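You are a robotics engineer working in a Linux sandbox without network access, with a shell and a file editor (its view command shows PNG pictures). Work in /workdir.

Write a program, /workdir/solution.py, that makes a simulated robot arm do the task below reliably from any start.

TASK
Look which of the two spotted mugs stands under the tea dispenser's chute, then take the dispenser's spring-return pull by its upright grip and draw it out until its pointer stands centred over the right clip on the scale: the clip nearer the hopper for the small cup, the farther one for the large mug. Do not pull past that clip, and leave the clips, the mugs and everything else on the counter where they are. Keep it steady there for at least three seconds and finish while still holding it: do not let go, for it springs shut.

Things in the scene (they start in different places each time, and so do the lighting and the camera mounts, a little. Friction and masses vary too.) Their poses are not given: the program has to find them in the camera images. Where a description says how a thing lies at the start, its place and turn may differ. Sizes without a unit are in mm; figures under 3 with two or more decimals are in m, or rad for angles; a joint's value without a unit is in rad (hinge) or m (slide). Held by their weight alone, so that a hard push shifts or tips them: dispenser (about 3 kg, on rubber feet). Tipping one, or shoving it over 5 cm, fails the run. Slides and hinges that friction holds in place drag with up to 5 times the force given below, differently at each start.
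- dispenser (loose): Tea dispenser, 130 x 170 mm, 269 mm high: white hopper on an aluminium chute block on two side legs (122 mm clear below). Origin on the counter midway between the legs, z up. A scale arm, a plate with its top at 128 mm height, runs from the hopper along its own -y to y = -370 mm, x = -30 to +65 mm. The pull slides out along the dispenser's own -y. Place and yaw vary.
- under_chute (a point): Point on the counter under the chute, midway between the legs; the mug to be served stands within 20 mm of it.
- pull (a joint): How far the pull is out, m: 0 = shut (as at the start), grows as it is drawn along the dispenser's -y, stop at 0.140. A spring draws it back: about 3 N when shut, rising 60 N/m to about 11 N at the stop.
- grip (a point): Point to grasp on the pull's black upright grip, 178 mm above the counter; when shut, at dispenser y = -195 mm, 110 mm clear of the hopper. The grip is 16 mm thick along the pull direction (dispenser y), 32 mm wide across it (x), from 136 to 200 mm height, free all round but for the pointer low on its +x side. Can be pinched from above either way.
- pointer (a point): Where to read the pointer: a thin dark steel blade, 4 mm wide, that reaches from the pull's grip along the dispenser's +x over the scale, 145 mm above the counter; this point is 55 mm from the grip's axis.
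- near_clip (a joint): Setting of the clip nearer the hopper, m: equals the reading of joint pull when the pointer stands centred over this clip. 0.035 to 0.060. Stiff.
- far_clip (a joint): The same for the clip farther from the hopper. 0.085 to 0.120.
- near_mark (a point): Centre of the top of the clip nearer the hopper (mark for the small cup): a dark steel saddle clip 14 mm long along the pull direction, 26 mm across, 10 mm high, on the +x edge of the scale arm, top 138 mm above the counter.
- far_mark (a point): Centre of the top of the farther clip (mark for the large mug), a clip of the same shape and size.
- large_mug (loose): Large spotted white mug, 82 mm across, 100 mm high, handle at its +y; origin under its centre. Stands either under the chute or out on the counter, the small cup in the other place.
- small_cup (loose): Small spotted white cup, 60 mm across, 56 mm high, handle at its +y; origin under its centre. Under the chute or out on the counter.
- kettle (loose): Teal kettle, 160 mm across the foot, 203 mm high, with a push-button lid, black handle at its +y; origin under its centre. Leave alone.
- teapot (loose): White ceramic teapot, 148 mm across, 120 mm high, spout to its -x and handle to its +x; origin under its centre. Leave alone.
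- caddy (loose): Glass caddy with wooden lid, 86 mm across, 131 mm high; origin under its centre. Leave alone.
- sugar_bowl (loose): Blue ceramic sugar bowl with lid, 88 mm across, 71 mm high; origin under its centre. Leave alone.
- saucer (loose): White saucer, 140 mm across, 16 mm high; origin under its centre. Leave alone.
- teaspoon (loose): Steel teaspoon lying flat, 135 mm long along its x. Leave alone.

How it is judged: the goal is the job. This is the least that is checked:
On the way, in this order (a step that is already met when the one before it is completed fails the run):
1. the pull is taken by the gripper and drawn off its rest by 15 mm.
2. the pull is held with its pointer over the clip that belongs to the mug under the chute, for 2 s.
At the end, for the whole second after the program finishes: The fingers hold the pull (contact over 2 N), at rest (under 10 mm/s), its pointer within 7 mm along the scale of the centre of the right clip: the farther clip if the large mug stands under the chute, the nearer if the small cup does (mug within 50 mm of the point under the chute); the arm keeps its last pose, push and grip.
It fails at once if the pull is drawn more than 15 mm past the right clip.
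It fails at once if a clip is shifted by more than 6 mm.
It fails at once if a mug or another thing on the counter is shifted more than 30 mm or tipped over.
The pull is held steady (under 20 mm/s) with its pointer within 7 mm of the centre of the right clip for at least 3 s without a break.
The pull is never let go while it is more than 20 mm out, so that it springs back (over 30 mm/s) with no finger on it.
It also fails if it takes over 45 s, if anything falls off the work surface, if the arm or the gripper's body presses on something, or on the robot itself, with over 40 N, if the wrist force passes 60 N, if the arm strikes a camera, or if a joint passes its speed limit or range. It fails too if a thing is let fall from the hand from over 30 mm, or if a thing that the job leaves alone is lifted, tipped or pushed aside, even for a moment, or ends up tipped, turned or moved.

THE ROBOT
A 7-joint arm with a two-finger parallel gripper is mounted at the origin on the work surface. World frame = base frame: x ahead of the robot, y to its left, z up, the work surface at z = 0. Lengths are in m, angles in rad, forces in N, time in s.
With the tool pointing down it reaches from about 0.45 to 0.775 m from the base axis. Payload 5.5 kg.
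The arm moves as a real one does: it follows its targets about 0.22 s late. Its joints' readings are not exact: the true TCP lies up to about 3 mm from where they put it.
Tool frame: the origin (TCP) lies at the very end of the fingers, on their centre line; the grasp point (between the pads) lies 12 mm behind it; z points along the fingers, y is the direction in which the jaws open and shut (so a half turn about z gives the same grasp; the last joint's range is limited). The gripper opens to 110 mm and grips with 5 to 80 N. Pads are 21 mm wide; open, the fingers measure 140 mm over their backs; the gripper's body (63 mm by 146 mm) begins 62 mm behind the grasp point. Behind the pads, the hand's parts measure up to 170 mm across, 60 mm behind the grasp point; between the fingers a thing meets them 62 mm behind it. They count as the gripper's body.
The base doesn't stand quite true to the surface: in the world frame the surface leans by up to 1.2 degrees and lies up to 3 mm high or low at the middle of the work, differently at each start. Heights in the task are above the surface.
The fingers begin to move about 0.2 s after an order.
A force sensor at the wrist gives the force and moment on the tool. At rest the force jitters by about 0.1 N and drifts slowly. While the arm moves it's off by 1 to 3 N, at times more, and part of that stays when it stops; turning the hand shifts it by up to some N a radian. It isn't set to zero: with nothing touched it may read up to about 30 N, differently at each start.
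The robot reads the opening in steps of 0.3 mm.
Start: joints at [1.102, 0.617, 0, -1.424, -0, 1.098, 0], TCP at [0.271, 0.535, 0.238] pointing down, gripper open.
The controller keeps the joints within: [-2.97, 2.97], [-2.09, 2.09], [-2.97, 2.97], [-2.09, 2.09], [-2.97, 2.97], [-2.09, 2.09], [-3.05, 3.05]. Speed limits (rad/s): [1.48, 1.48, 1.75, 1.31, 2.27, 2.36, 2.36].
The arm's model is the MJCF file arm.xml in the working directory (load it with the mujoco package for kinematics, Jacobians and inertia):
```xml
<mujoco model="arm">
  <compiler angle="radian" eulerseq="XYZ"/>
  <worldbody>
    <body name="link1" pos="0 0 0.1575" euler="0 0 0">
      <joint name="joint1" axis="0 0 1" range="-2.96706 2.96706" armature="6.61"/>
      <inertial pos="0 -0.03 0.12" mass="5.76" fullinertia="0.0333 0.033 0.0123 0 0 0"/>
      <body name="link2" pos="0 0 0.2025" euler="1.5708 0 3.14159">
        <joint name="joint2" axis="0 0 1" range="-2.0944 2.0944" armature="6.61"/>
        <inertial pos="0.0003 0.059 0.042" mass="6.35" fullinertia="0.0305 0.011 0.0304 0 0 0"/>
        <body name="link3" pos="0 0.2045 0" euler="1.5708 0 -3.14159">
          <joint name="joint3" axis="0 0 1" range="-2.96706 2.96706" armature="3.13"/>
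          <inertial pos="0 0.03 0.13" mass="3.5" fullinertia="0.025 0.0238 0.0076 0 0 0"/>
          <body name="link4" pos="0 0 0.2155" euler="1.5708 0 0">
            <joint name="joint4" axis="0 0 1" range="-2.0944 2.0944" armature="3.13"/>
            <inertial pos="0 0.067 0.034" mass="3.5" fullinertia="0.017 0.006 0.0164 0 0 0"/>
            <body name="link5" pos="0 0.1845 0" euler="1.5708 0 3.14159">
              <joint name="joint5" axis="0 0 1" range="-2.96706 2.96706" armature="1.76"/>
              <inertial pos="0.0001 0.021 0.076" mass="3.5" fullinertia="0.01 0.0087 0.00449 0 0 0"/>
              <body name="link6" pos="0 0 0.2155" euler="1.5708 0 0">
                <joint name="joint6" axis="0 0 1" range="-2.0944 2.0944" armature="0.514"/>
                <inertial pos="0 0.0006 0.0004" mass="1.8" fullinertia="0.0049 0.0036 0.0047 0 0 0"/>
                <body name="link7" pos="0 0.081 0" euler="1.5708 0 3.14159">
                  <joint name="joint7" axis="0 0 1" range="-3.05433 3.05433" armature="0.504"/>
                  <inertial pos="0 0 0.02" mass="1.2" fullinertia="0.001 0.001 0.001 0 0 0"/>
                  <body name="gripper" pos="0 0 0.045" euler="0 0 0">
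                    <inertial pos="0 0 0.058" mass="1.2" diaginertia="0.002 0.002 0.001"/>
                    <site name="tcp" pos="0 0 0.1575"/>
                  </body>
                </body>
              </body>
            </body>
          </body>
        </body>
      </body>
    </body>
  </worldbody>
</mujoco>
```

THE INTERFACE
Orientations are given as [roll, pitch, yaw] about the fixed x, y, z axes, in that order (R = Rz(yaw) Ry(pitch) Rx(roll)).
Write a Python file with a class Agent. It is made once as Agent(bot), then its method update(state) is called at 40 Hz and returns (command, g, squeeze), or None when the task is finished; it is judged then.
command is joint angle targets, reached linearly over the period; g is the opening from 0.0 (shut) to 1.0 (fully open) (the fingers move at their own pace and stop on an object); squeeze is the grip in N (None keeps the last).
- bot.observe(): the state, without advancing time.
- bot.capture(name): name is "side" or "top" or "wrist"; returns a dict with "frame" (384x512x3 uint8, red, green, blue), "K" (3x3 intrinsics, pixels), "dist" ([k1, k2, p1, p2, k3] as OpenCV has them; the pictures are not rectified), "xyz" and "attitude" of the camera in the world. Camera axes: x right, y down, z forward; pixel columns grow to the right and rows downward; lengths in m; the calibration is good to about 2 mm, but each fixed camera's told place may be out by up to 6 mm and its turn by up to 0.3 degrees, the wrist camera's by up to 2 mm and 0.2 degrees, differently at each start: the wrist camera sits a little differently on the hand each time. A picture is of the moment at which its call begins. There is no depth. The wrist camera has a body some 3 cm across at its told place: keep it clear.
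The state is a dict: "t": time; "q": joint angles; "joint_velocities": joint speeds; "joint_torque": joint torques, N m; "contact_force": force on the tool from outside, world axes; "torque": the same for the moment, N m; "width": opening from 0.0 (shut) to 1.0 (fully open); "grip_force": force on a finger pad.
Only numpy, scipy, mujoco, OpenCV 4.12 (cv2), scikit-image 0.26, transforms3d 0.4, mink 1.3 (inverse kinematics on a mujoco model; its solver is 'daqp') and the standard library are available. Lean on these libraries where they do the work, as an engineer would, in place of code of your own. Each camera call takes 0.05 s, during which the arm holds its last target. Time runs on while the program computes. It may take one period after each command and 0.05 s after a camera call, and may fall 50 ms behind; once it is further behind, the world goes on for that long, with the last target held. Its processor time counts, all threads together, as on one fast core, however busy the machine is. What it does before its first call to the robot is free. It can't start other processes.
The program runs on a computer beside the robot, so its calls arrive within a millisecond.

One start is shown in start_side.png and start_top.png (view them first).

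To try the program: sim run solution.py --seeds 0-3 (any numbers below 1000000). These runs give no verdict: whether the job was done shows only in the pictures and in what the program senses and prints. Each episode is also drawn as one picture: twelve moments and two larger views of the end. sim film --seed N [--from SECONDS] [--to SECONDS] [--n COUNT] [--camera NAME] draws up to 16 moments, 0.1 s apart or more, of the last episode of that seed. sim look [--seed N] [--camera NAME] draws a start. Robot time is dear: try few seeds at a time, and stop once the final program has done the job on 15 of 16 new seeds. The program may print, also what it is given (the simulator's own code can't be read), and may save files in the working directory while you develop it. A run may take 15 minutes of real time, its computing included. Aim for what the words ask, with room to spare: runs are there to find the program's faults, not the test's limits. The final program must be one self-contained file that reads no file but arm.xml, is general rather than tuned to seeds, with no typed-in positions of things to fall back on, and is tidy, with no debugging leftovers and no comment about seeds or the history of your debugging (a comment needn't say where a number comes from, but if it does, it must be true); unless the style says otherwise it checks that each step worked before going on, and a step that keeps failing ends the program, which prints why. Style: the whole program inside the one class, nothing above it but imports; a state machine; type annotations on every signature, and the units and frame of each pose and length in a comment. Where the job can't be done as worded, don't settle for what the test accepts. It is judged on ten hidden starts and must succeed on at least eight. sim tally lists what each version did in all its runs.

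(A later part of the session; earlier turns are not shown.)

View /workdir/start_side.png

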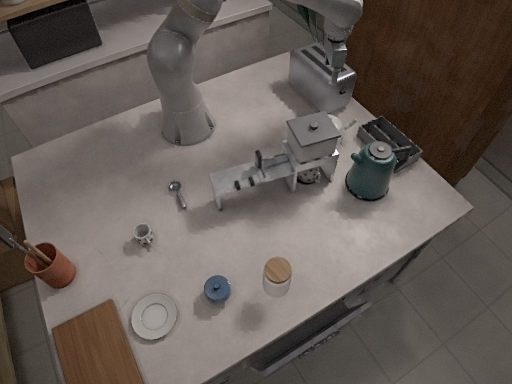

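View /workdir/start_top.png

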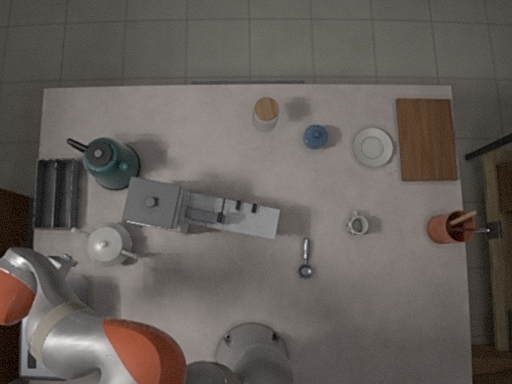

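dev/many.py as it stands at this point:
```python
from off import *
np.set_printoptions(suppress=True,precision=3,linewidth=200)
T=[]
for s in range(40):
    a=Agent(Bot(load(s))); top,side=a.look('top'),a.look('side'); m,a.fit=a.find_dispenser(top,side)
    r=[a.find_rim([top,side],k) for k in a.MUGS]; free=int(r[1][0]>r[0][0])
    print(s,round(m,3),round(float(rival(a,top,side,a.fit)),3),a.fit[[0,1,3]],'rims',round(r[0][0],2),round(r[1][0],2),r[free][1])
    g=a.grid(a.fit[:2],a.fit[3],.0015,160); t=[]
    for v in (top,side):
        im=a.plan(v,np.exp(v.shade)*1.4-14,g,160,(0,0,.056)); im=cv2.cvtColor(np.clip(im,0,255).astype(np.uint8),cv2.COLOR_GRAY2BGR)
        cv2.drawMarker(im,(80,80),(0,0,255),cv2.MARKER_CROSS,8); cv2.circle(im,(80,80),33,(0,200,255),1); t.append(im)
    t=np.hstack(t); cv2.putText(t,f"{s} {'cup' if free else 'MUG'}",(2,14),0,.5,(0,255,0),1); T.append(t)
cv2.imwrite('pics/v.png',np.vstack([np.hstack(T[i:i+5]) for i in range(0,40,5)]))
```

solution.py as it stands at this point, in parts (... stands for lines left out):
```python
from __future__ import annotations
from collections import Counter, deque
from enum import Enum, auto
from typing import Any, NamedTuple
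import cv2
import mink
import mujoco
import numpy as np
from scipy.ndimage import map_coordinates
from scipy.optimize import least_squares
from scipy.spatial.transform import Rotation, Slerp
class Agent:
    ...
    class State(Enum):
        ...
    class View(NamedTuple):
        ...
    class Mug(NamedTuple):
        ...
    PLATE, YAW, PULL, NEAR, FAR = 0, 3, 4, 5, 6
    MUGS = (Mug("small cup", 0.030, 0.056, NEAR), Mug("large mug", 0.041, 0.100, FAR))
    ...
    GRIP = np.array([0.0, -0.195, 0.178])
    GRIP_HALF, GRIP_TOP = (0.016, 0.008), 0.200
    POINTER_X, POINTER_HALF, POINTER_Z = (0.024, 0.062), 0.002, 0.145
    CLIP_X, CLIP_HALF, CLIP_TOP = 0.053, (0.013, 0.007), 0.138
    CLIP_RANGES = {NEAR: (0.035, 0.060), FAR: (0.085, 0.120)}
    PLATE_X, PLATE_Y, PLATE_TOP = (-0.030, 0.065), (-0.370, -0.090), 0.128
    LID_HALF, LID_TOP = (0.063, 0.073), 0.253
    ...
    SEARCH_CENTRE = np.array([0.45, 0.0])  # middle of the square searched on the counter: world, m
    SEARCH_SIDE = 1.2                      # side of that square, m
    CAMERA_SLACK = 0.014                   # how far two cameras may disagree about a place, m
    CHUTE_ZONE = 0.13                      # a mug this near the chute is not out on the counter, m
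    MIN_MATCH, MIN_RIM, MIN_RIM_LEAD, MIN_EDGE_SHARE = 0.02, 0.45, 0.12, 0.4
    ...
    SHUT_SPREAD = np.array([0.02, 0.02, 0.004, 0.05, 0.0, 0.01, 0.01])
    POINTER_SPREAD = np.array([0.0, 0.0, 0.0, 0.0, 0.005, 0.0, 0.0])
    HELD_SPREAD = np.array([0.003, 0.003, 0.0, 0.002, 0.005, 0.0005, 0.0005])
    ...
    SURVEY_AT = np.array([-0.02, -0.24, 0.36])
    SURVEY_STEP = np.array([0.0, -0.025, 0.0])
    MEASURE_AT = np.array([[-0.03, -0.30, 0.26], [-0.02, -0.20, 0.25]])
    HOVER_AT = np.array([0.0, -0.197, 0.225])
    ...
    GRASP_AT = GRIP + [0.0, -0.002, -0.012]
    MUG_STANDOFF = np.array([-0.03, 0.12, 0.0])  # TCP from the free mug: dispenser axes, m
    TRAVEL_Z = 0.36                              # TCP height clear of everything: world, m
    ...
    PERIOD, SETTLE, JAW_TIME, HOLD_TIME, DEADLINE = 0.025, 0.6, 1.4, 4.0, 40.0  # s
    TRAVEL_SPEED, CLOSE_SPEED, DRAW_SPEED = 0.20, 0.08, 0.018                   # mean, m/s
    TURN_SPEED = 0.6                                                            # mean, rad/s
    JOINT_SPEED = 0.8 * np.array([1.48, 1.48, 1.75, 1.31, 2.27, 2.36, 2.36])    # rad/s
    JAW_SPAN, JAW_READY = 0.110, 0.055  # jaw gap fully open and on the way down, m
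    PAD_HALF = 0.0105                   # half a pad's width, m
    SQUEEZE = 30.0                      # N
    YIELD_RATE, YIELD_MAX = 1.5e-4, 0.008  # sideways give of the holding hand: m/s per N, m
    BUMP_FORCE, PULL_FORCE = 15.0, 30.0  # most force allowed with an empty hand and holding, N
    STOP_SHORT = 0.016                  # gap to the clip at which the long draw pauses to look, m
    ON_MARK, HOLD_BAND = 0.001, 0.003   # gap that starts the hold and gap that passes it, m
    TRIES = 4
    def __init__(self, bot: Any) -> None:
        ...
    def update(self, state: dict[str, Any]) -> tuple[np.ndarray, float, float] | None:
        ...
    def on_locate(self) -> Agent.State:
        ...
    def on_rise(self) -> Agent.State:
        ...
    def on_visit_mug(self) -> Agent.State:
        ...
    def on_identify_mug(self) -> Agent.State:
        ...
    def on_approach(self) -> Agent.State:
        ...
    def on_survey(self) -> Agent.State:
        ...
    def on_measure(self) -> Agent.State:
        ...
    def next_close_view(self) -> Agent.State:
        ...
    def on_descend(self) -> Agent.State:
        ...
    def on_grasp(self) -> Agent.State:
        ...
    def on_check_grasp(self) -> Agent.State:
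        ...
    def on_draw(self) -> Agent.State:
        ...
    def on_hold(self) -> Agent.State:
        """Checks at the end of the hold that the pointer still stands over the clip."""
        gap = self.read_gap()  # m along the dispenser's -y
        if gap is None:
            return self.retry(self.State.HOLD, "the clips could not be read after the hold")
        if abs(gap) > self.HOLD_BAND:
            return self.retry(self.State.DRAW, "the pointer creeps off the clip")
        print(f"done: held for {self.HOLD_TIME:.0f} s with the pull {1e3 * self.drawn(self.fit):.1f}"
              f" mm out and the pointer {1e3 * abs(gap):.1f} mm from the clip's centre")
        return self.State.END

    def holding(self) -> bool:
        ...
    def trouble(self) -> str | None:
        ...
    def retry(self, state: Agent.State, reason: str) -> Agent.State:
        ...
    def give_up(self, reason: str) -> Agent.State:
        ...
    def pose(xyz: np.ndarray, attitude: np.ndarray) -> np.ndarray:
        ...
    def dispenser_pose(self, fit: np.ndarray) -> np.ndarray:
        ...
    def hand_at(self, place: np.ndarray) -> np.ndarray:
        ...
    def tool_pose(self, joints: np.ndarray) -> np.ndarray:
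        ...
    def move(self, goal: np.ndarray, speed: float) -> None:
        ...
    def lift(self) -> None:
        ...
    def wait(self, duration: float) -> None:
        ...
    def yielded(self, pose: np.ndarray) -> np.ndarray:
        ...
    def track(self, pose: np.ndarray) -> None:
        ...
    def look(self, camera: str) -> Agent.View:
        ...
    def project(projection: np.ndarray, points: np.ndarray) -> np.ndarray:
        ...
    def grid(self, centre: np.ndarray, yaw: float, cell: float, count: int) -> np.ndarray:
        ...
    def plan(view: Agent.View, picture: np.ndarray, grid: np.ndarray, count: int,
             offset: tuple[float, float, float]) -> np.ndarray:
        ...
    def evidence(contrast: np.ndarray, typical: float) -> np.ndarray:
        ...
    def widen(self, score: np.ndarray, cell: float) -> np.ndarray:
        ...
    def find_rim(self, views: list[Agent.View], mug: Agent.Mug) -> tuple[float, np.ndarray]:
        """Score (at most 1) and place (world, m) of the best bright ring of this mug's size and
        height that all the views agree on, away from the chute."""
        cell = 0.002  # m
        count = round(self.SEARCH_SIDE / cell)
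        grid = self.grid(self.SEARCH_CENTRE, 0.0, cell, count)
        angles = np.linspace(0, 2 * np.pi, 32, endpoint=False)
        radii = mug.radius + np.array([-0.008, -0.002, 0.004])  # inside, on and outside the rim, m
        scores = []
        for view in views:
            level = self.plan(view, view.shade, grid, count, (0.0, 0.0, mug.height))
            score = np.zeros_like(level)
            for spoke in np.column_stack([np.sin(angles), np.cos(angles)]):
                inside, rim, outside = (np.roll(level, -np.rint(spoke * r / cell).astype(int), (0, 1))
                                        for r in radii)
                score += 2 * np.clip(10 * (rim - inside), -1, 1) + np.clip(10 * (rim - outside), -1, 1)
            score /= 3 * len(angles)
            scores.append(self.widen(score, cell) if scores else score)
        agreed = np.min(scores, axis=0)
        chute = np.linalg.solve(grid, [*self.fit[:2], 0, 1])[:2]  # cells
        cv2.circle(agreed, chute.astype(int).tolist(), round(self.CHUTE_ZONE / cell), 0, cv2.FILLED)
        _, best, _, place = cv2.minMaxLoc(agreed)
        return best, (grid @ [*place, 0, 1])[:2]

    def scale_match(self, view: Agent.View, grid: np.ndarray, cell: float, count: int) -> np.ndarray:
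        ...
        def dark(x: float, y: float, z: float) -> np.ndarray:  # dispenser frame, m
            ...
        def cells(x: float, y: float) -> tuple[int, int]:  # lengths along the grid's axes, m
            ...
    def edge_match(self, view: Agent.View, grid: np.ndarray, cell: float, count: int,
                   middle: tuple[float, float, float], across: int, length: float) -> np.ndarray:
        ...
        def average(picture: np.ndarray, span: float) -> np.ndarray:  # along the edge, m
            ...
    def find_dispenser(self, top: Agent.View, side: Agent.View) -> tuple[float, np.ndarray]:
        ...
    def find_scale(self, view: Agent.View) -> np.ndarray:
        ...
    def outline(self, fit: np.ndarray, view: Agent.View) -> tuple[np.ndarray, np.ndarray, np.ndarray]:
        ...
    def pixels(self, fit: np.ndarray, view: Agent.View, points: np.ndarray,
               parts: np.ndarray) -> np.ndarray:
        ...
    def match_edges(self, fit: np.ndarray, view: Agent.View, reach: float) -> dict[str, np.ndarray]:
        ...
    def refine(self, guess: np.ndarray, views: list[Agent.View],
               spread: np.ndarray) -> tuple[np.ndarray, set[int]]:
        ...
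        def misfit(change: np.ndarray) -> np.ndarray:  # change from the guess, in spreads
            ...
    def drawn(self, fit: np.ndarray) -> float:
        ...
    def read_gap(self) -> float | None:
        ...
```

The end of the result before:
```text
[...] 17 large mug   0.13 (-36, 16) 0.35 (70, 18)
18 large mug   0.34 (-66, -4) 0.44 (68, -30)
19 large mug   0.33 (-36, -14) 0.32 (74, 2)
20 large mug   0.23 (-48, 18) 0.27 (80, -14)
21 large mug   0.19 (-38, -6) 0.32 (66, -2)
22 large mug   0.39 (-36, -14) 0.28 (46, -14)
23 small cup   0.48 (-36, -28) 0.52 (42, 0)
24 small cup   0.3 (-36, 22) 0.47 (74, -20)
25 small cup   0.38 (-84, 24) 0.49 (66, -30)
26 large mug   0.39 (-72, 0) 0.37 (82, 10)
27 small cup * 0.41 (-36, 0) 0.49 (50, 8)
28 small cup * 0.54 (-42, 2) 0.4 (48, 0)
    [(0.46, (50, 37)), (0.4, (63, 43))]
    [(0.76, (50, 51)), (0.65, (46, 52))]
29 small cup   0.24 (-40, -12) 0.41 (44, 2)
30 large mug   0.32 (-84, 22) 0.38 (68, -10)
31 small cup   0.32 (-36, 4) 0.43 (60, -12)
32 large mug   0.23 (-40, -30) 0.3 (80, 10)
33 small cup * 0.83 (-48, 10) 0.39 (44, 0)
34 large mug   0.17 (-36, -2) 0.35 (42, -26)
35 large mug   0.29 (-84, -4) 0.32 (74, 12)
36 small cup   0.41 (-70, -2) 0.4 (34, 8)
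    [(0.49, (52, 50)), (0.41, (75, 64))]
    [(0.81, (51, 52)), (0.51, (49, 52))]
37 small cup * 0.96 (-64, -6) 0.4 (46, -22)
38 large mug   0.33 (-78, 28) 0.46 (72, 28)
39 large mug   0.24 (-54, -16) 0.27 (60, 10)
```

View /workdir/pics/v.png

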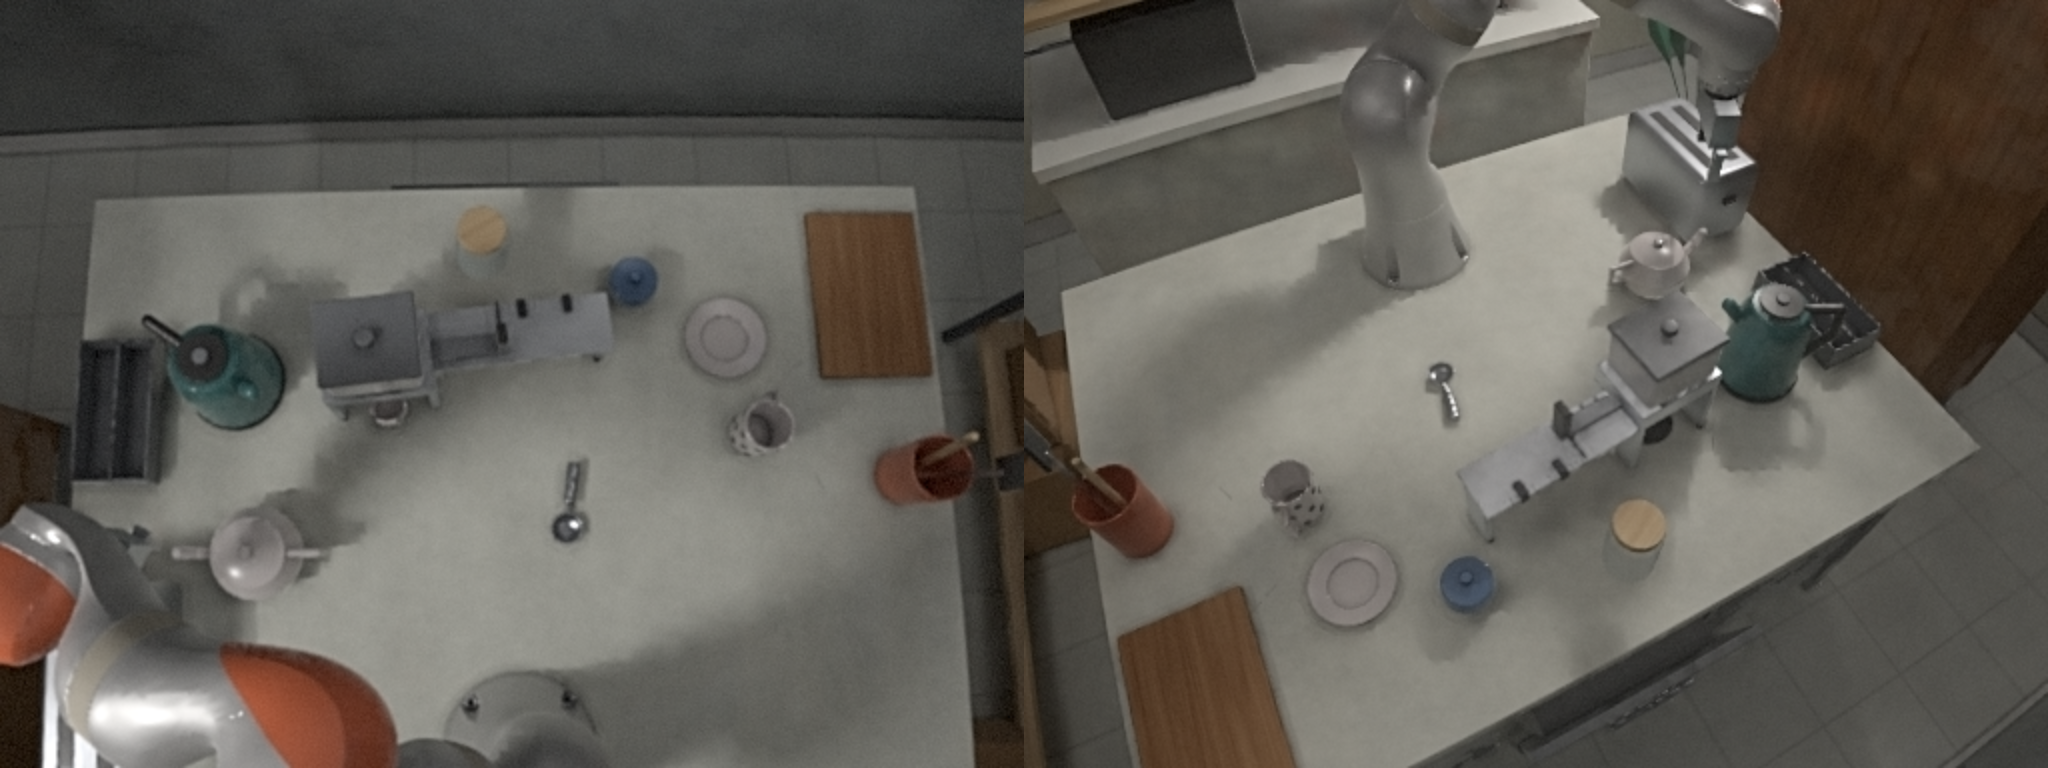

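```bash
cd /workdir; python - <<'E'
s=open('solution.py').read()
s=s.replace("agreed = np.min(scores, axis=0)","agreed = np.prod(np.maximum(scores, 0), axis=0) ** (1 / len(scores))")
open('solution.py','w').write(s)
E
sed -i 's/round(float(rival(a,top,side,a.fit)),3),//' dev/many.py; python dev/many.py | awk '{print}' | cut -d']' -f2- | tr '\n' ';'; echo; awk 'length>100{print FNR": "length}' solution.py; cat solution.py
```

```text
 rims 0.42 0.82 [ 0.442 -0.31 ]; rims 0.53 0.7 [ 0.47  -0.414]; rims 0.45 0.84 [ 0.472 -0.36 ]; rims 0.45 0.81 [ 0.556 -0.424]; rims 0.41 0.76 [ 0.512 -0.364]; rims 0.49 0.77 [ 0.518 -0.378]; rims 0.72 0.38 [ 0.44  -0.388]; rims 0.48 0.78 [ 0.572 -0.37 ]; rims 0.81 0.33 [ 0.426 -0.402]; rims 0.86 0.39 [ 0.442 -0.398]; rims 0.39 0.82 [ 0.48  -0.338]; rims 0.88 0.43 [ 0.472 -0.314]; rims 0.5 0.84 [ 0.518 -0.368]; rims 0.48 0.79 [ 0.534 -0.314]; rims 0.85 0.42 [ 0.498 -0.334]; rims 0.76 0.38 [ 0.478 -0.272]; rims 0.48 0.8 [ 0.482 -0.366]; rims 0.86 0.38 [ 0.46  -0.426]; rims 0.79 0.37 [ 0.438 -0.43 ]; rims 0.88 0.37 [ 0.414 -0.37 ]; rims 0.81 0.43 [ 0.542 -0.352]; rims 0.83 0.4 [ 0.58  -0.374]; rims 0.73 0.35 [ 0.422 -0.398]; rims 0.46 0.86 [ 0.464 -0.364]; rims 0.45 0.73 [ 0.494 -0.336]; rims 0.47 0.8 [ 0.424 -0.39 ]; rims 0.85 0.38 [ 0.502 -0.43 ]; rims 0.38 0.74 [ 0.408 -0.326]; rims 0.43 0.8 [ 0.512 -0.35 ]; rims 0.43 0.7 [ 0.408 -0.408]; rims 0.87 0.35 [ 0.504 -0.374]; rims 0.45 0.87 [ 0.55 -0.4 ]; rims 0.83 0.34 [ 0.518 -0.312]; rims 0.45 0.87 [ 0.496 -0.386]; rims 0.77 0.32 [ 0.532 -0.348]; rims 0.82 0.37 [ 0.562 -0.362]; rims 0.44 0.74 [ 0.448 -0.4  ]; rims 0.43 0.64 [ 0.502 -0.402]; rims 0.84 0.43 [ 0.424 -0.396]; rims 0.9 0.36 [ 0.56  -0.378];
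266: 101
289: 101
464: 102
466: 103
475: 101
487: 103
515: 105
516: 105
531: 104
545: 102
596: 102
602: 101
624: 104
633: 101
from __future__ import annotations

from collections import Counter, deque
from enum import Enum, auto
from typing import Any, NamedTuple

import cv2
import mink
import mujoco
import numpy as np
from scipy.ndimage import map_coordinates
from scipy.optimize import least_squares
from scipy.spatial.transform import Rotation, Slerp


class Agent:
    """Draws a tea dispenser's pull to the clip for the mug under its chute and holds it there.

    The hopper hides most of the mug to be served, so the mug out on the counter is identified
    and the other one is served. The dispenser is found with the fixed cameras and measured with
    the wrist camera, which also reads the gap from pointer to clip while the pull is held.

    Lengths are in m, angles in rad, forces in N, times in s. A pose is a 4x4 matrix. Frames:
      world:     the robot's base.
      dispenser: origin on the counter under the chute, z up, the pull slides along -y.
      tool:      origin at the TCP, z along the fingers, jaws along y, wrist camera on its -x side.
    A "fit" is [x, y, z, yaw, pull, near clip, far clip]: the dispenser's place (m) and yaw (rad)
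    in the world and the settings of its three slides (m along the dispenser's -y).
    """

    class State(Enum):
        LOCATE = auto()
        RISE = auto()
        VISIT_MUG = auto()
        IDENTIFY_MUG = auto()
        APPROACH = auto()
        SURVEY = auto()
        MEASURE = auto()
        DESCEND = auto()
        GRASP = auto()
        CHECK_GRASP = auto()
        DRAW = auto()
        HOLD = auto()
        END = auto()

    class View(NamedTuple):
        shade: np.ndarray       # rectified picture, log of brightness
        dark: np.ndarray        # how much darker each pixel is than its surroundings, log units
        projection: np.ndarray  # 3x4, world (m) to pixels
        eye: np.ndarray         # camera centre, world, m
        rows: float             # picture rows that the hand leaves free, px

    class Mug(NamedTuple):
        name: str
        radius: float  # of the rim, m
        height: float  # of the rim above the counter, m
        clip: int      # index in a fit of the clip that belongs to this mug

    # Indices in a fit. PLATE labels the part that does not slide.
    PLATE, YAW, PULL, NEAR, FAR = 0, 3, 4, 5, 6
    MUGS = (Mug("small cup", 0.030, 0.056, NEAR), Mug("large mug", 0.041, 0.100, FAR))

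    # The dispenser with its slides at zero: dispenser frame, m.
    GRIP = np.array([0.0, -0.195, 0.178])
    GRIP_HALF, GRIP_TOP = (0.016, 0.008), 0.200
    POINTER_X, POINTER_HALF, POINTER_Z = (0.024, 0.062), 0.002, 0.145
    CLIP_X, CLIP_HALF, CLIP_TOP = 0.053, (0.013, 0.007), 0.138
    CLIP_RANGES = {NEAR: (0.035, 0.060), FAR: (0.085, 0.120)}
    PLATE_X, PLATE_Y, PLATE_TOP = (-0.030, 0.065), (-0.370, -0.090), 0.128
    LID_HALF, LID_TOP = (0.063, 0.073), 0.253

    # Vision.
    SEARCH_CENTRE = np.array([0.45, 0.0])  # middle of the square searched on the counter: world, m
    SEARCH_SIDE = 1.2                      # side of that square, m
    CAMERA_SLACK = 0.014                   # how far two cameras may disagree about a place, m
    CHUTE_ZONE = 0.13                      # a mug this near the chute is not out on the counter, m
    MIN_MATCH, MIN_RIM, MIN_RIM_LEAD, MIN_EDGE_SHARE = 0.02, 0.45, 0.12, 0.4
    # Standard deviations of a fit's first guess, in the units of a fit; zero fixes a value.
    SHUT_SPREAD = np.array([0.02, 0.02, 0.004, 0.05, 0.0, 0.01, 0.01])
    POINTER_SPREAD = np.array([0.0, 0.0, 0.0, 0.0, 0.005, 0.0, 0.0])
    HELD_SPREAD = np.array([0.003, 0.003, 0.0, 0.002, 0.005, 0.0005, 0.0005])

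    # TCP places: dispenser frame, m.
    SURVEY_AT = np.array([-0.02, -0.24, 0.36])
    SURVEY_STEP = np.array([0.0, -0.025, 0.0])
    MEASURE_AT = np.array([[-0.03, -0.30, 0.26], [-0.02, -0.20, 0.25]])
    HOVER_AT = np.array([0.0, -0.197, 0.225])
    # The fingertips reach 12 mm below the grip point. The hand stands 2 mm to the outside so
    # that the closing jaws draw on the spring rather than push the dispenser.
    GRASP_AT = GRIP + [0.0, -0.002, -0.012]
    MUG_STANDOFF = np.array([-0.03, 0.12, 0.0])  # TCP from the free mug: dispenser axes, m
    TRAVEL_Z = 0.36                              # TCP height clear of everything: world, m

    # Motion and gripper.
    PERIOD, SETTLE, JAW_TIME, HOLD_TIME, DEADLINE = 0.025, 0.6, 1.4, 4.0, 40.0  # s
    TRAVEL_SPEED, CLOSE_SPEED, DRAW_SPEED = 0.20, 0.08, 0.018                   # mean, m/s
    TURN_SPEED = 0.6                                                            # mean, rad/s
    JOINT_SPEED = 0.8 * np.array([1.48, 1.48, 1.75, 1.31, 2.27, 2.36, 2.36])    # rad/s
    JAW_SPAN, JAW_READY = 0.110, 0.055  # jaw gap fully open and on the way down, m
    PAD_HALF = 0.0105                   # half a pad's width, m
    SQUEEZE = 30.0                      # N
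    YIELD_RATE, YIELD_MAX = 1.5e-4, 0.008  # sideways give of the holding hand: m/s per N, m
    BUMP_FORCE, PULL_FORCE = 15.0, 30.0  # most force allowed with an empty hand and holding, N
    STOP_SHORT = 0.016                  # gap to the clip at which the long draw pauses to look, m
    ON_MARK, HOLD_BAND = 0.001, 0.003   # gap that starts the hold and gap that passes it, m
    TRIES = 4

    def __init__(self, bot: Any) -> None:
        cv2.setNumThreads(1)
        model = mujoco.MjModel.from_xml_path("arm.xml")
        self.arm = mink.Configuration(model)
        self.reach = mink.FrameTask("tcp", "site", 1.0, 0.5, lm_damping=1e-3)
        self.elbow_up = mink.PostureTask(model, [0, 0, 0.02, 0, 0, 0, 0])
        self.elbow_up.set_target(np.zeros(model.nq))
        self.limits = [mink.ConfigurationLimit(model, min_distance_from_limits=0.03)]

        self.bot = bot
        self.sensed = bot.observe()
        self.command = np.array(self.sensed["q"])  # joint targets, rad
        self.goal = self.tool_pose(self.command)   # where the planned path ends: tool in world
        self.target = self.goal                    # present point of that path: tool in world
        self.give = np.zeros(3)                    # sideways give added to it: dispenser axes, m
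        self.path: deque[np.ndarray] = deque()     # one tool pose in the world per period
        self.jaws = self.JAW_SPAN                  # ordered jaw gap, m
        self.force_zero = np.array(self.sensed["contact_force"])  # world, N

        self.state = self.State.LOCATE
        self.failures: Counter[str] = Counter()
        self.surveys = 0
        self.fit = np.zeros(self.FAR + 1)
        self.fixed_views: list[Agent.View] = []
        self.close_views: list[Agent.View] = []
        self.free_mug_at = np.zeros(2)                # world, m
        self.served = self.MUGS[0]
        self.grasp_pose: np.ndarray | None = None     # tool in world; None until the jaws close
        self.grip_in_hand = np.zeros(3)               # the grip point as seen held: tool frame, m
        self.handlers = {state: getattr(self, "on_" + state.name.lower())
                         for state in self.State if state is not self.State.END}

    # ------------------------------------------------------------------ state machine

    def update(self, state: dict[str, Any]) -> tuple[np.ndarray, float, float] | None:
        """Follows the planned path; when it runs out, the current state plans the next one."""
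        self.sensed = state
        if self.state is not self.State.END and (trouble := self.trouble()):
            self.state = self.give_up(trouble)
        if not self.path:
            if self.state is self.State.END:
                return None
            self.state = self.handlers[self.state]()
        if self.path:
            self.target = self.path.popleft()
            self.track(self.target if self.grasp_pose is None else self.yielded(self.target))
        return self.command, self.jaws / self.JAW_SPAN, self.SQUEEZE

    def on_locate(self) -> Agent.State:
        """Finds the dispenser and the mug out on the counter with the fixed cameras."""
        top, side = self.fixed_views = [self.look("top"), self.look("side")]
        match, self.fit = self.find_dispenser(top, side)
        if match < self.MIN_MATCH:
            return self.retry(self.State.LOCATE, "the dispenser was not found")
        rim, self.free_mug_at = max((self.find_rim(self.fixed_views, mug) for mug in self.MUGS),
                                    key=lambda found: found[0])
        if rim < self.MIN_RIM:
            return self.retry(self.State.LOCATE, "no mug was found out on the counter")
        print(f"dispenser near {self.fit[:2].round(3)} m, yaw {self.fit[self.YAW]:.2f} rad "
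              f"(match {match:.2f})")
        return self.State.RISE

    def on_rise(self) -> Agent.State:
        self.lift()
        return self.State.VISIT_MUG

    def on_visit_mug(self) -> Agent.State:
        pose = self.hand_at(self.MUG_STANDOFF)  # tool in world
        pose[:2, 3] += self.free_mug_at - self.fit[:2]
        pose[2, 3] = self.TRAVEL_Z
        self.move(pose, self.TRAVEL_SPEED)
        self.wait(self.SETTLE)
        return self.State.IDENTIFY_MUG

    def on_identify_mug(self) -> Agent.State:
        """Tells the free mug by the size and height of its rim in all three cameras."""
        views = self.fixed_views + [self.look("wrist")]
        rims = [self.find_rim(views, mug)[0] for mug in self.MUGS]
        if max(rims) < self.MIN_RIM or np.ptp(rims) < self.MIN_RIM_LEAD:
            return self.retry(self.State.IDENTIFY_MUG, "the two mugs could not be told apart")
        free = int(np.argmax(rims))
        self.served = self.MUGS[1 - free]
        print(f"the {self.MUGS[free].name} is out on the counter (rim {max(rims):.2f} against "
              f"{min(rims):.2f}): serving the {self.served.name}")
        return self.State.APPROACH

    def on_approach(self) -> Agent.State:
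        """Goes over the scale; each further try looks from elsewhere, in case of glare."""
        self.move(self.hand_at(self.SURVEY_AT + self.surveys * self.SURVEY_STEP), self.TRAVEL_SPEED)
        self.wait(self.SETTLE)
        self.surveys += 1
        return self.State.SURVEY

    def on_survey(self) -> Agent.State:
        """Confirms the dispenser from a safe height before the hand goes below the hopper's top."""
        self.close_views = [self.look("wrist")]
        fit, matched = self.refine(self.find_scale(self.close_views[0]), self.close_views,
                                   self.SHUT_SPREAD)
        if not {self.PULL, self.NEAR, self.FAR} <= matched:
            return self.retry(self.State.APPROACH, "the wrist camera does not see the scale")
        self.fit = fit
        return self.next_close_view()

    def on_measure(self) -> Agent.State:
        """Adds a close view and fits the dispenser to all the wrist pictures."""
        self.close_views.append(self.look("wrist"))
        if len(self.close_views) <= len(self.MEASURE_AT):
            return self.next_close_view()
        fit, matched = self.refine(self.fit, self.close_views, self.SHUT_SPREAD)
        low, high = self.CLIP_RANGES[self.served.clip]  # m
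        plausible = low - self.HOLD_BAND < fit[self.served.clip] < high + self.HOLD_BAND
        if not ({self.PULL, self.served.clip} <= matched and plausible):
            self.lift()
            return self.retry(self.State.APPROACH, "the scale could not be measured")
        self.fit = fit
        print(f"clips at {1e3 * fit[self.NEAR]:.1f} and {1e3 * fit[self.FAR]:.1f} mm")
        return self.State.DESCEND

    def next_close_view(self) -> Agent.State:
        self.move(self.hand_at(self.MEASURE_AT[len(self.close_views) - 1]), 2 * self.CLOSE_SPEED)
        self.wait(self.SETTLE)
        return self.State.MEASURE

    def on_descend(self) -> Agent.State:
        self.force_zero = np.array(self.sensed["contact_force"])
        self.jaws = self.JAW_READY
        self.move(self.hand_at(self.HOVER_AT), self.CLOSE_SPEED)
        self.move(self.hand_at(self.GRASP_AT), self.CLOSE_SPEED / 2)
        self.wait(self.SETTLE)
        return self.State.GRASP

    def on_grasp(self) -> Agent.State:
        miss = self.tool_pose(self.sensed["q"])[:3, 3] - self.goal[:3, 3]  # world, m
        if np.linalg.norm(miss) > 0.003:
            return self.retry(self.State.GRASP, "the hand does not reach the grip")
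        self.force_zero = np.array(self.sensed["contact_force"])
        self.grasp_pose, self.jaws = self.goal, 0.0
        self.wait(self.JAW_TIME)
        return self.State.CHECK_GRASP

    def on_check_grasp(self) -> Agent.State:
        """Checks the jaws and reads where the pointer stands against the hand. It keeps that place
        from now on, which matters because it cannot be made out once it is over a dark clip."""
        if not self.holding():
            self.jaws, self.grasp_pose, self.give = self.JAW_SPAN, None, np.zeros(3)
            self.wait(self.JAW_TIME)
            self.lift()
            return self.retry(self.State.APPROACH, "the jaws did not close on the grip")
        guess = self.fit.copy()
        guess[self.PULL] = self.GRIP[1] - self.GRASP_AT[1]
        fit, matched = self.refine(guess, [self.look("wrist")], self.POINTER_SPREAD)
        if self.PULL not in matched:
            return self.retry(self.State.CHECK_GRASP, "the pointer could not be read")
        grip = self.dispenser_pose(fit) @ [*(self.GRIP - [0, fit[self.PULL], 0]), 1]  # world, m
        self.grip_in_hand = np.linalg.solve(self.tool_pose(self.sensed["q"]), grip)[:3]
        return self.State.DRAW

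    def on_draw(self) -> Agent.State:
        """Reads the gap to the clip and draws it closed, pausing short of the clip to look again."""
< truncated lines 282-421 >
...ight of the scale count as dark marks.
        size = int(0.04 * shot["K"][0, 0] / (eye[2] - self.PLATE_TOP)) | 1  # px
        dark = cv2.morphologyEx(cv2.GaussianBlur(shade, (0, 0), 0.7), cv2.MORPH_BLACKHAT,
                                np.ones((size, size), np.uint8))
        rows = float(len(shade))
        if camera == "wrist":
            hand_to_pixels = projection @ self.tool_pose(self.sensed["q"])
            rows = self.project(hand_to_pixels, np.array([[-self.PAD_HALF, 0, 0]]))[0, 1] - 8
        return self.View(shade, dark, projection, eye, rows)

    @staticmethod
    def project(projection: np.ndarray, points: np.ndarray) -> np.ndarray:
        """Pixels (column, row) of points given in the projection's frame (m)."""
        pixels = points @ projection[:, :3].T + projection[:, 3]
        return pixels[:, :2] / pixels[:, 2:]

    def grid(self, centre: np.ndarray, yaw: float, cell: float, count: int) -> np.ndarray:
        """4x4 map to the world (m) from (column, row, height in m) of a square grid on the counter
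        about `centre` (world, m), turned by `yaw` (rad), of `count` cells of `cell` m a side."""
        scale = np.diag([cell, cell, 1.0, 1.0])
        scale[:2, 3] = -cell * count / 2
        return self.pose(np.append(centre, 0.0), np.array([0.0, 0.0, yaw])) @ scale

    @staticmethod
    def plan(view: Agent.View, picture: np.ndarray, grid: np.ndarray, count: int,
             offset: tuple[float, float, float]) -> np.ndarray:
        """For every cell of the grid, the picture's value at `offset` from it (grid axes, m)."""
        axes = grid[:, :3] / np.linalg.norm(grid[:, :3], axis=0)
        plane = np.column_stack([grid[:, :2], grid[:, 3] + axes @ offset])
        return cv2.warpPerspective(picture, view.projection @ plane, (count, count),
                                   flags=cv2.INTER_LINEAR | cv2.WARP_INVERSE_MAP,
                                   borderMode=cv2.BORDER_REPLICATE)

    @staticmethod
    def evidence(contrast: np.ndarray, typical: float) -> np.ndarray:
        """Contrast squashed into 0..1, so that no single strong cue outweighs a missing one."""
        return 1.02 - np.exp(-np.maximum(contrast, 0) / typical)

    def widen(self, score: np.ndarray, cell: float) -> np.ndarray:
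        """Lets a map of `cell` m cells from one camera be slightly out against another's."""
        size = 2 * round(self.CAMERA_SLACK / cell) + 1  # cells
        return cv2.dilate(score, np.ones((size, size), np.uint8))

    # ------------------------------------------------------------------ finding things

    def find_rim(self, views: list[Agent.View], mug: Agent.Mug) -> tuple[float, np.ndarray]:
        """Score (at most 1) and place (world, m) of the best bright ring of this mug's size and
        height that all the views agree on, away from the chute."""
        cell = 0.002  # m
        count = round(self.SEARCH_SIDE / cell)
        grid = self.grid(self.SEARCH_CENTRE, 0.0, cell, count)
        angles = np.linspace(0, 2 * np.pi, 32, endpoint=False)
        radii = mug.radius + np.array([-0.008, -0.002, 0.004])  # inside, on and outside the rim, m
        scores = []
        for view in views:
            level = self.plan(view, view.shade, grid, count, (0.0, 0.0, mug.height))
            score = np.zeros_like(level)
            for spoke in np.column_stack([np.sin(angles), np.cos(angles)]):
                inside, rim, outside = (np.roll(level, -np.rint(spoke * r / cell).astype(int), (0, 1))
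                                        for r in radii)
                score += 2 * np.clip(10 * (rim - inside), -1, 1) + np.clip(10 * (rim - outside), -1, 1)
            score /= 3 * len(angles)
            scores.append(self.widen(score, cell) if scores else score)
        agreed = np.prod(np.maximum(scores, 0), axis=0) ** (1 / len(scores))
        chute = np.linalg.solve(grid, [*self.fit[:2], 0, 1])[:2]  # cells
        cv2.circle(agreed, chute.astype(int).tolist(), round(self.CHUTE_ZONE / cell), 0, cv2.FILLED)
        _, best, _, place = cv2.minMaxLoc(agreed)
        return best, (grid @ [*place, 0, 1])[:2]

    def scale_match(self, view: Agent.View, grid: np.ndarray, cell: float, count: int) -> np.ndarray:
        """How well grip, pointer, clips and bare plate show with the dispenser at each cell."""
        def dark(x: float, y: float, z: float) -> np.ndarray:  # dispenser frame, m
            return self.plan(view, view.dark, grid, count, (x, y, z))

        def cells(x: float, y: float) -> tuple[int, int]:  # lengths along the grid's axes, m
            return round(x / cell) | 1, round(y / cell) | 1

        y = self.GRIP[1]  # dispenser frame, m
        match = self.evidence(cv2.blur(dark(0.0, y, self.GRIP_TOP - 0.01), cells(0.02, 0.006)), 0.3)
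        match *= self.evidence(cv2.blur(dark(0.048, y, self.POINTER_Z), cells(0.03, 0.0)), 0.12)
        for low, high in self.CLIP_RANGES.values():
            clip = cv2.blur(dark(self.CLIP_X, y - (low + high) / 2, self.CLIP_TOP), cells(0.02, 0.006))
            match *= self.evidence(cv2.dilate(clip, np.ones(cells(0.0, high - low)[::-1])), 0.3)
        plate = cv2.blur(dark(0.005, y - 0.10, self.PLATE_TOP), cells(0.04, 0.11))
        return match * np.exp(-plate / 0.2)

    def edge_match(self, view: Agent.View, grid: np.ndarray, cell: float, count: int,
                   middle: tuple[float, float, float], across: int, length: float) -> np.ndarray:
        """How well a straight edge shows with the dispenser at each cell. It is `length` m long
        about `middle` (dispenser frame, m) and lies across the x (0) or y (1) axis."""
        def average(picture: np.ndarray, span: float) -> np.ndarray:  # along the edge, m
            size = round(span / cell) | 1  # cells
            return cv2.blur(picture, (size, 1) if across else (1, size))

        step = cv2.Sobel(self.plan(view, view.shade, grid, count, middle), -1, 1 - across, across)
        match = average(self.evidence(np.abs(average(step, 0.02)), 0.2), length)
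        return cv2.dilate(match, np.ones((3, 1) if across else (1, 3)))

    def find_dispenser(self, top: Agent.View, side: Agent.View) -> tuple[float, np.ndarray]:
        """Score and rough fit of the best match over every place and yaw on the counter."""
        cell = 0.004  # m
        count = round(self.SEARCH_SIDE / cell)
        x, y = self.LID_HALF  # m
        best, fit = 0.0, np.zeros(self.FAR + 1)
        for yaw in np.radians(np.arange(-180, 180, 3)):
            grid = self.grid(self.SEARCH_CENTRE, yaw, cell, count)
            match = self.scale_match(top, grid, cell, count)
            match *= self.widen(self.scale_match(side, grid, cell, count), cell)
            for sign in (-1, 1):
                match *= self.edge_match(top, grid, cell, count, (sign * x, 0, self.LID_TOP), 0, 1.7 * y)
                match *= self.edge_match(top, grid, cell, count, (0, sign * y, self.LID_TOP), 1, 1.7 * x)
            _, score, _, place = cv2.minMaxLoc(match)
            if score > best:
                best, fit[:2], fit[self.YAW] = score, (grid @ [*place, 0, 1])[:2], yaw
        return best, fit

    def find_scale(self, view: Agent.View) -> np.ndarray:
        """Fit, good to a few mm, from a search around the present one in a wrist picture."""
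        cell, count = 0.0015, 240  # m, cells
        best, fit = 0.0, self.fit.copy()
        for yaw in self.fit[self.YAW] + np.radians(np.arange(-8, 9)):
            grid = self.grid(self.fit[:2], yaw, cell, count)
            match = self.scale_match(view, grid, cell, count)
            for x in self.PLATE_X:
                middle = (x, np.mean(self.PLATE_Y), self.PLATE_TOP)  # dispenser frame, m
                match *= self.edge_match(view, grid, cell, count, middle, 0, 0.9 * np.ptp(self.PLATE_Y))
            _, score, _, place = cv2.minMaxLoc(match)
            if score > best:
                best, fit[:2], fit[self.YAW] = score, (grid @ [*place, 0, 1])[:2], yaw
        for clip, (low, high) in self.CLIP_RANGES.items():
            settings = np.arange(low - 0.008, high + 0.008, 0.001)  # m
            points = [self.CLIP_X, self.GRIP[1], self.CLIP_TOP] - np.outer(settings, [0, 1, 0])
            pixels = self.project(view.projection @ self.dispenser_pose(fit), points)
            darkness = map_coordinates(view.dark, pixels.T[::-1], order=1)
            fit[clip] = settings[np.argmax(np.convolve(darkness, np.ones(13), "same"))]
        return fit

    # ------------------------------------------------------------------ measuring the scale

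    def outline(self, fit: np.ndarray, view: Agent.View) -> tuple[np.ndarray, np.ndarray, np.ndarray]:
        """Points (dispenser frame, slides at zero, m) along the edges that the view should show,
        each edge's direction in the same frame, and the part that each point belongs to.
        An edge runs anticlockwise round its part, seen from above."""
        eye = np.linalg.solve(self.dispenser_pose(fit), [*view.eye, 1])[:3]  # dispenser frame, m
        y = self.GRIP[1]  # dispenser frame, m
        sides, ends = [(0, 1), (0, -1)], [(1, 0), (-1, 0)]  # outward normals of a box's faces
        # Part, middle (x, y), half size (x, y), top, foot (None: it shows no clean edge), faces.
        boxes = [(self.PLATE, (np.mean(self.PLATE_X), np.mean(self.PLATE_Y)),
                  (np.ptp(self.PLATE_X) / 2, np.ptp(self.PLATE_Y) / 2),
                  self.PLATE_TOP, self.PLATE_TOP, ends + sides[1:]),
                 (self.PULL, (np.mean(self.POINTER_X), y),
                  (np.ptp(self.POINTER_X) / 2, self.POINTER_HALF),
                  self.POINTER_Z, self.POINTER_Z, sides),
                 (self.PULL, (0.0, y), self.GRIP_HALF, self.GRIP_TOP, None, ends + sides)]
        boxes += [(clip, (self.CLIP_X, y), self.CLIP_HALF, self.CLIP_TOP, self.PLATE_TOP, sides)
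                  for clip in self.CLIP_RANGES]
        points, directions, parts = [], [], []
        for part, middle, half, top, foot, faces in boxes:
            slide = np.array([0.0, -fit[part] if part != self.PLATE else 0.0])  # m
            spacing = 0.005 if part == self.PLATE else 0.0015                   # m
            for outward in np.array(faces):
                along = np.array([-outward[1], outward[0]])
                centre = middle + outward * half  # dispenser frame, m
                # A face that the camera sees is bounded by its foot, a hidden one by its top.
                height = foot if (eye[:2] - centre - slide) @ outward > 0 else top  # m
                if height is None:
                    continue
                reach = np.abs(along) @ half - 0.002  # m
                for step in np.linspace(-reach, reach, int(2 * reach / spacing) + 1):
                    points.append([*(centre + step * along), height])
                    directions.append([*along, 0.0])
                    parts.append(part)
        return np.array(points), np.array(directions), np.array(parts)

    def pixels(self, fit: np.ndarray, view: Agent.View, points: np.ndarray,
               parts: np.ndarray) -> np.ndarray:
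        """Where outline points (dispenser frame, slides at zero, m) appear under this fit, px."""
        slides = np.where(parts == self.PLATE, 0.0, fit[parts])  # m
        return self.project(view.projection @ self.dispenser_pose(fit),
                            points - np.outer(slides, [0, 1, 0]))

    def match_edges(self, fit: np.ndarray, view: Agent.View, reach: float) -> dict[str, np.ndarray]:
        """Looks up to `reach` px across each outline point in view for the picture's edge."""
        points, directions, parts = self.outline(fit, view)
        at = self.pixels(fit, view, points, parts)
        along = self.pixels(fit, view, points + 1e-3 * directions, parts) - at
        normals = along[:, ::-1] * [-1, 1] / np.linalg.norm(along, axis=1, keepdims=True)
        steps = np.arange(-reach, reach + 0.1, 0.25)  # px
        probes = at[:, None] + steps[:, None] * normals[:, None]
        smooth = cv2.GaussianBlur(view.shade, (0, 0), 0.8)
        outer, inner = (map_coordinates(smooth, (probes + side * normals[:, None]).T[::-1], order=1).T
                        for side in (1, -1))
        # The sliding parts are darker than what lies behind them; the plate may be either.
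        rise = np.where((parts == self.PLATE)[:, None], np.abs(outer - inner), outer - inner)
        peak = np.argmax(rise, axis=1)
        strong = rise.max(axis=1) > np.where(parts == self.PLATE, 0.04, 0.08)
        seen = np.all((at > reach + 2) & (at < [view.shade.shape[1] - reach - 2, view.rows]), axis=1)
        edges = {"points": points, "parts": parts, "normals": normals,
                 "edge": at + steps[peak, None] * normals,
                 "found": strong & (peak > 0) & (peak < len(steps) - 1)}
        return {name: values[seen] for name, values in edges.items()}

    def refine(self, guess: np.ndarray, views: list[Agent.View],
               spread: np.ndarray) -> tuple[np.ndarray, set[int]]:
        """The fit that lays the outline on the edges in the views, and the parts that match."""
        def misfit(change: np.ndarray) -> np.ndarray:  # change from the guess, in spreads
            errors = [np.sum((self.pixels(guess + change * spread, view, e["points"], e["parts"])
                              - e["edge"]) * e["normals"], axis=1)[e["found"]]
                      for view, e in zip(views, edges)]  # px
            return np.concatenate([np.arcsinh(np.concatenate(errors)), change])

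        change = np.zeros(len(guess))
        for reach in (9, 6, 4, 3):  # px
            edges = [self.match_edges(guess + change * spread, view, reach) for view in views]
            change = least_squares(misfit, change, loss="soft_l1", max_nfev=8).x
        parts = np.concatenate([e["parts"] for e in edges])
        found = np.concatenate([e["found"] for e in edges])
        matched = {int(part) for part in parts
                   if found[parts == part].sum() >= max(self.MIN_EDGE_SHARE * np.sum(parts == part), 8)}
        return guess + change * spread, matched

    def drawn(self, fit: np.ndarray) -> float:
        """How far the hand holds the pull out of the dispenser of this fit, m."""
        grip = self.tool_pose(self.sensed["q"]) @ [*self.grip_in_hand, 1]  # world, m
        return self.GRIP[1] - np.linalg.solve(self.dispenser_pose(fit), grip)[1]

    def read_gap(self) -> float | None:
        """How far the held pointer is short of the right clip's centre (m along the dispenser's -y).
        Should glare hide that clip, the other one, a measured distance away, places it."""
        guess = self.fit.copy()
        guess[self.PULL] = self.drawn(guess)
        fit, matched = self.refine(guess, [self.look("wrist")], self.HELD_SPREAD)
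        if not matched & {self.NEAR, self.FAR}:
            return None
        return fit[self.served.clip] - self.drawn(fit)
```

```bash
cd /workdir; cat > dev/edit3.py <<'E'
s=open('solution.py').read()
def rep(a,b):
    global s
    assert s.count(a)==1,(s.count(a),a); s=s.replace(a,b)
i=s.index("    JAW_SPAN, JAW_READY"); j=s.index("    TRIES")
s=s[:i]+'''    JAW_SPAN, JAW_READY = 0.110, 0.055     # jaw gap fully open and on the way down, m
    PAD_HALF = 0.0105                      # half a pad's width, m
    SQUEEZE = 30.0                         # N
    YIELD_RATE, YIELD_MAX = 1.5e-4, 0.008  # sideways give of the holding hand: m/s per N, m
    BUMP_FORCE, PULL_FORCE = 15.0, 30.0    # most force allowed with an empty hand and holding, N
    STOP_SHORT = 0.016                     # gap to the clip at which the draw pauses to look, m
    ON_MARK, HOLD_BAND = 0.0015, 0.003     # gap that starts the hold and gap that passes it, m
    RANGE_SLACK = 0.004                    # how far a measured clip may lie outside its range, m
'''+s[j:]
rep("low - self.HOLD_BAND < fit[self.served.clip] < high + self.HOLD_BAND","low - self.RANGE_SLACK < fit[self.served.clip] < high + self.RANGE_SLACK")
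rep('''Checks the jaws and reads where the pointer stands against the hand. It keeps that place
        from now on, which matters because it cannot be made out once it is over a dark clip.''','''Checks the jaws and reads where the pointer stands against the hand. The pointer keeps
        that place while it is held, and is hard to make out once it is over a dark clip.''')
rep("Reads the gap to the clip and draws it closed, pausing short of the clip to look again.","Reads the gap to the clip and closes it, pausing short of the clip to look again.")
rep('''        print(f"done: held for {self.HOLD_TIME:.0f} s with the pull {1e3 * self.drawn(self.fit):.1f}"
              f" mm out and the pointer {1e3 * abs(gap):.1f} mm from the clip's centre")''','''        print(f"done: held for {self.HOLD_TIME:.0f} s, pull {1e3 * self.drawn(self.fit):.1f} mm "
              f"out, pointer {1e3 * abs(gap):.1f} mm from the clip's centre")''')
rep('''                inside, rim, outside = (np.roll(level, -np.rint(spoke * r / cell).astype(int), (0, 1))
                                        for r in radii)
                score += 2 * np.clip(10 * (rim - inside), -1, 1) + np.clip(10 * (rim - outside), -1, 1)
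''','''                shifts = np.rint(np.outer(radii, spoke) / cell).astype(int)  # cells
                inside, rim, outside = (np.roll(level, -shift, (0, 1)) for shift in shifts)
                score += 2 * np.clip(10 * (rim - inside), -1, 1)
                score += np.clip(10 * (rim - outside), -1, 1)
''')
rep("def scale_match(self, view: Agent.View, grid: np.ndarray, cell: float, count: int)","def scale_match(self, view: Agent.View, grid: np.ndarray, cell: float,\n                    count: int)")
rep('''            clip = cv2.blur(dark(self.CLIP_X, y - (low + high) / 2, self.CLIP_TOP), cells(0.02, 0.006))
''','''            clip = dark(self.CLIP_X, y - (low + high) / 2, self.CLIP_TOP)
            clip = cv2.blur(clip, cells(0.02, 0.006))
''')
rep('''        x, y = self.LID_HALF  # m
''','''        (x, y), z = self.LID_HALF, self.LID_TOP  # dispenser frame, m
''')
rep("(sign * x, 0, self.LID_TOP)","(sign * x, 0, z)"); rep("(0, sign * y, self.LID_TOP)","(0, sign * y, z)")
rep('''                match *= self.edge_match(view, grid, cell, count, middle, 0, 0.9 * np.ptp(self.PLATE_Y))
''','''                match *= self.edge_match(view, grid, cell, count, middle, 0, length)
''')
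rep('''240  # m, cells
''','''240  # m, cells
        length = 0.9 * np.ptp(self.PLATE_Y)  # of the plate's edges, m
''')
rep("def outline(self, fit: np.ndarray, view: Agent.View)","def outline(self, fit: np.ndarray,\n                view: Agent.View)")
rep("probes = at[:, None] + steps[:, None] * normals[:, None]","probes = at[:, None] + steps[:, None] * normals[:, None]  # px")
rep('''        outer, inner = (map_coordinates(smooth, (probes + side * normals[:, None]).T[::-1], order=1).T
                        for side in (1, -1))''','''        outer, inner = (map_coordinates(smooth, places.T[::-1], order=1).T
                        for places in (probes + normals[:, None], probes - normals[:, None]))''')
rep('''        seen = np.all((at > reach + 2) & (at < [view.shade.shape[1] - reach - 2, view.rows]), axis=1)
''','''        corner = [view.shade.shape[1] - reach - 2, view.rows]  # of the usable picture, px
        seen = np.all((at > reach + 2) & (at < corner), axis=1)
''')
rep('''        matched = {int(part) for part in parts
                   if found[parts == part].sum() >= max(self.MIN_EDGE_SHARE * np.sum(parts == part), 8)}
''','''        matched = {part for part, total in Counter(parts.tolist()).items()
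                   if found[parts == part].sum() >= max(self.MIN_EDGE_SHARE * total, 8)}
''')
rep("How far the held pointer is short of the right clip's centre (m along the dispenser's -y).","How far the pointer is short of the right clip's centre (m along the dispenser's -y).")
open('solution.py','w').write(s)
E
python dev/edit3.py; awk 'length>100{print FNR": "length}' solution.py
cat > dev/fault.py <<'E'
import sys; sys.path.insert(0,'/workdir')
import solution
class Agent(solution.Agent):
    n=0;r=0
    def holding(s):
        s.n+=1; return s.n>1 and super().holding()
    def read_gap(s):
        s.r+=1; return super().read_gap() if s.r<2 else None
    def update(s,st):
        r=super().update(st)
        if r is None: print('end: drawn',s.drawn(s.fit),'force',st['contact_force']-s.force_zero,st['grip_force'])
        return r
E
sim run dev/fault.py --seeds 37
```

```text
seed 37: ran (32.48 s, 1.73 s of it while the program computed)
  peaks (forces smoothed over 0.04 s; joint_speed as a share of its limit): {'wrist_N': 6.59, 'joint_speed': 0.65}
  printed:
    dispenser near [0.613 0.214] m, yaw 0.10 rad (match 0.42)
    the large mug is out on the counter (rim 0.73 against 0.41): serving the small cup
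    clips at 38.5 and 111.1 mm
    trying again: the jaws did not close on the grip
    clips at 38.6 and 110.7 mm
    trying again: the clips could not be read
    trying again: the clips could not be read
    trying again: the clips could not be read
    stopped in DRAW: the clips could not be read
    end: drawn 0.0015331470045648887 force [-0.09356266  2.58188553  0.35434692] 29.898281693458557
seed 37 drawn, picture: /workdir/pics/film_50_37.png
1 run
```

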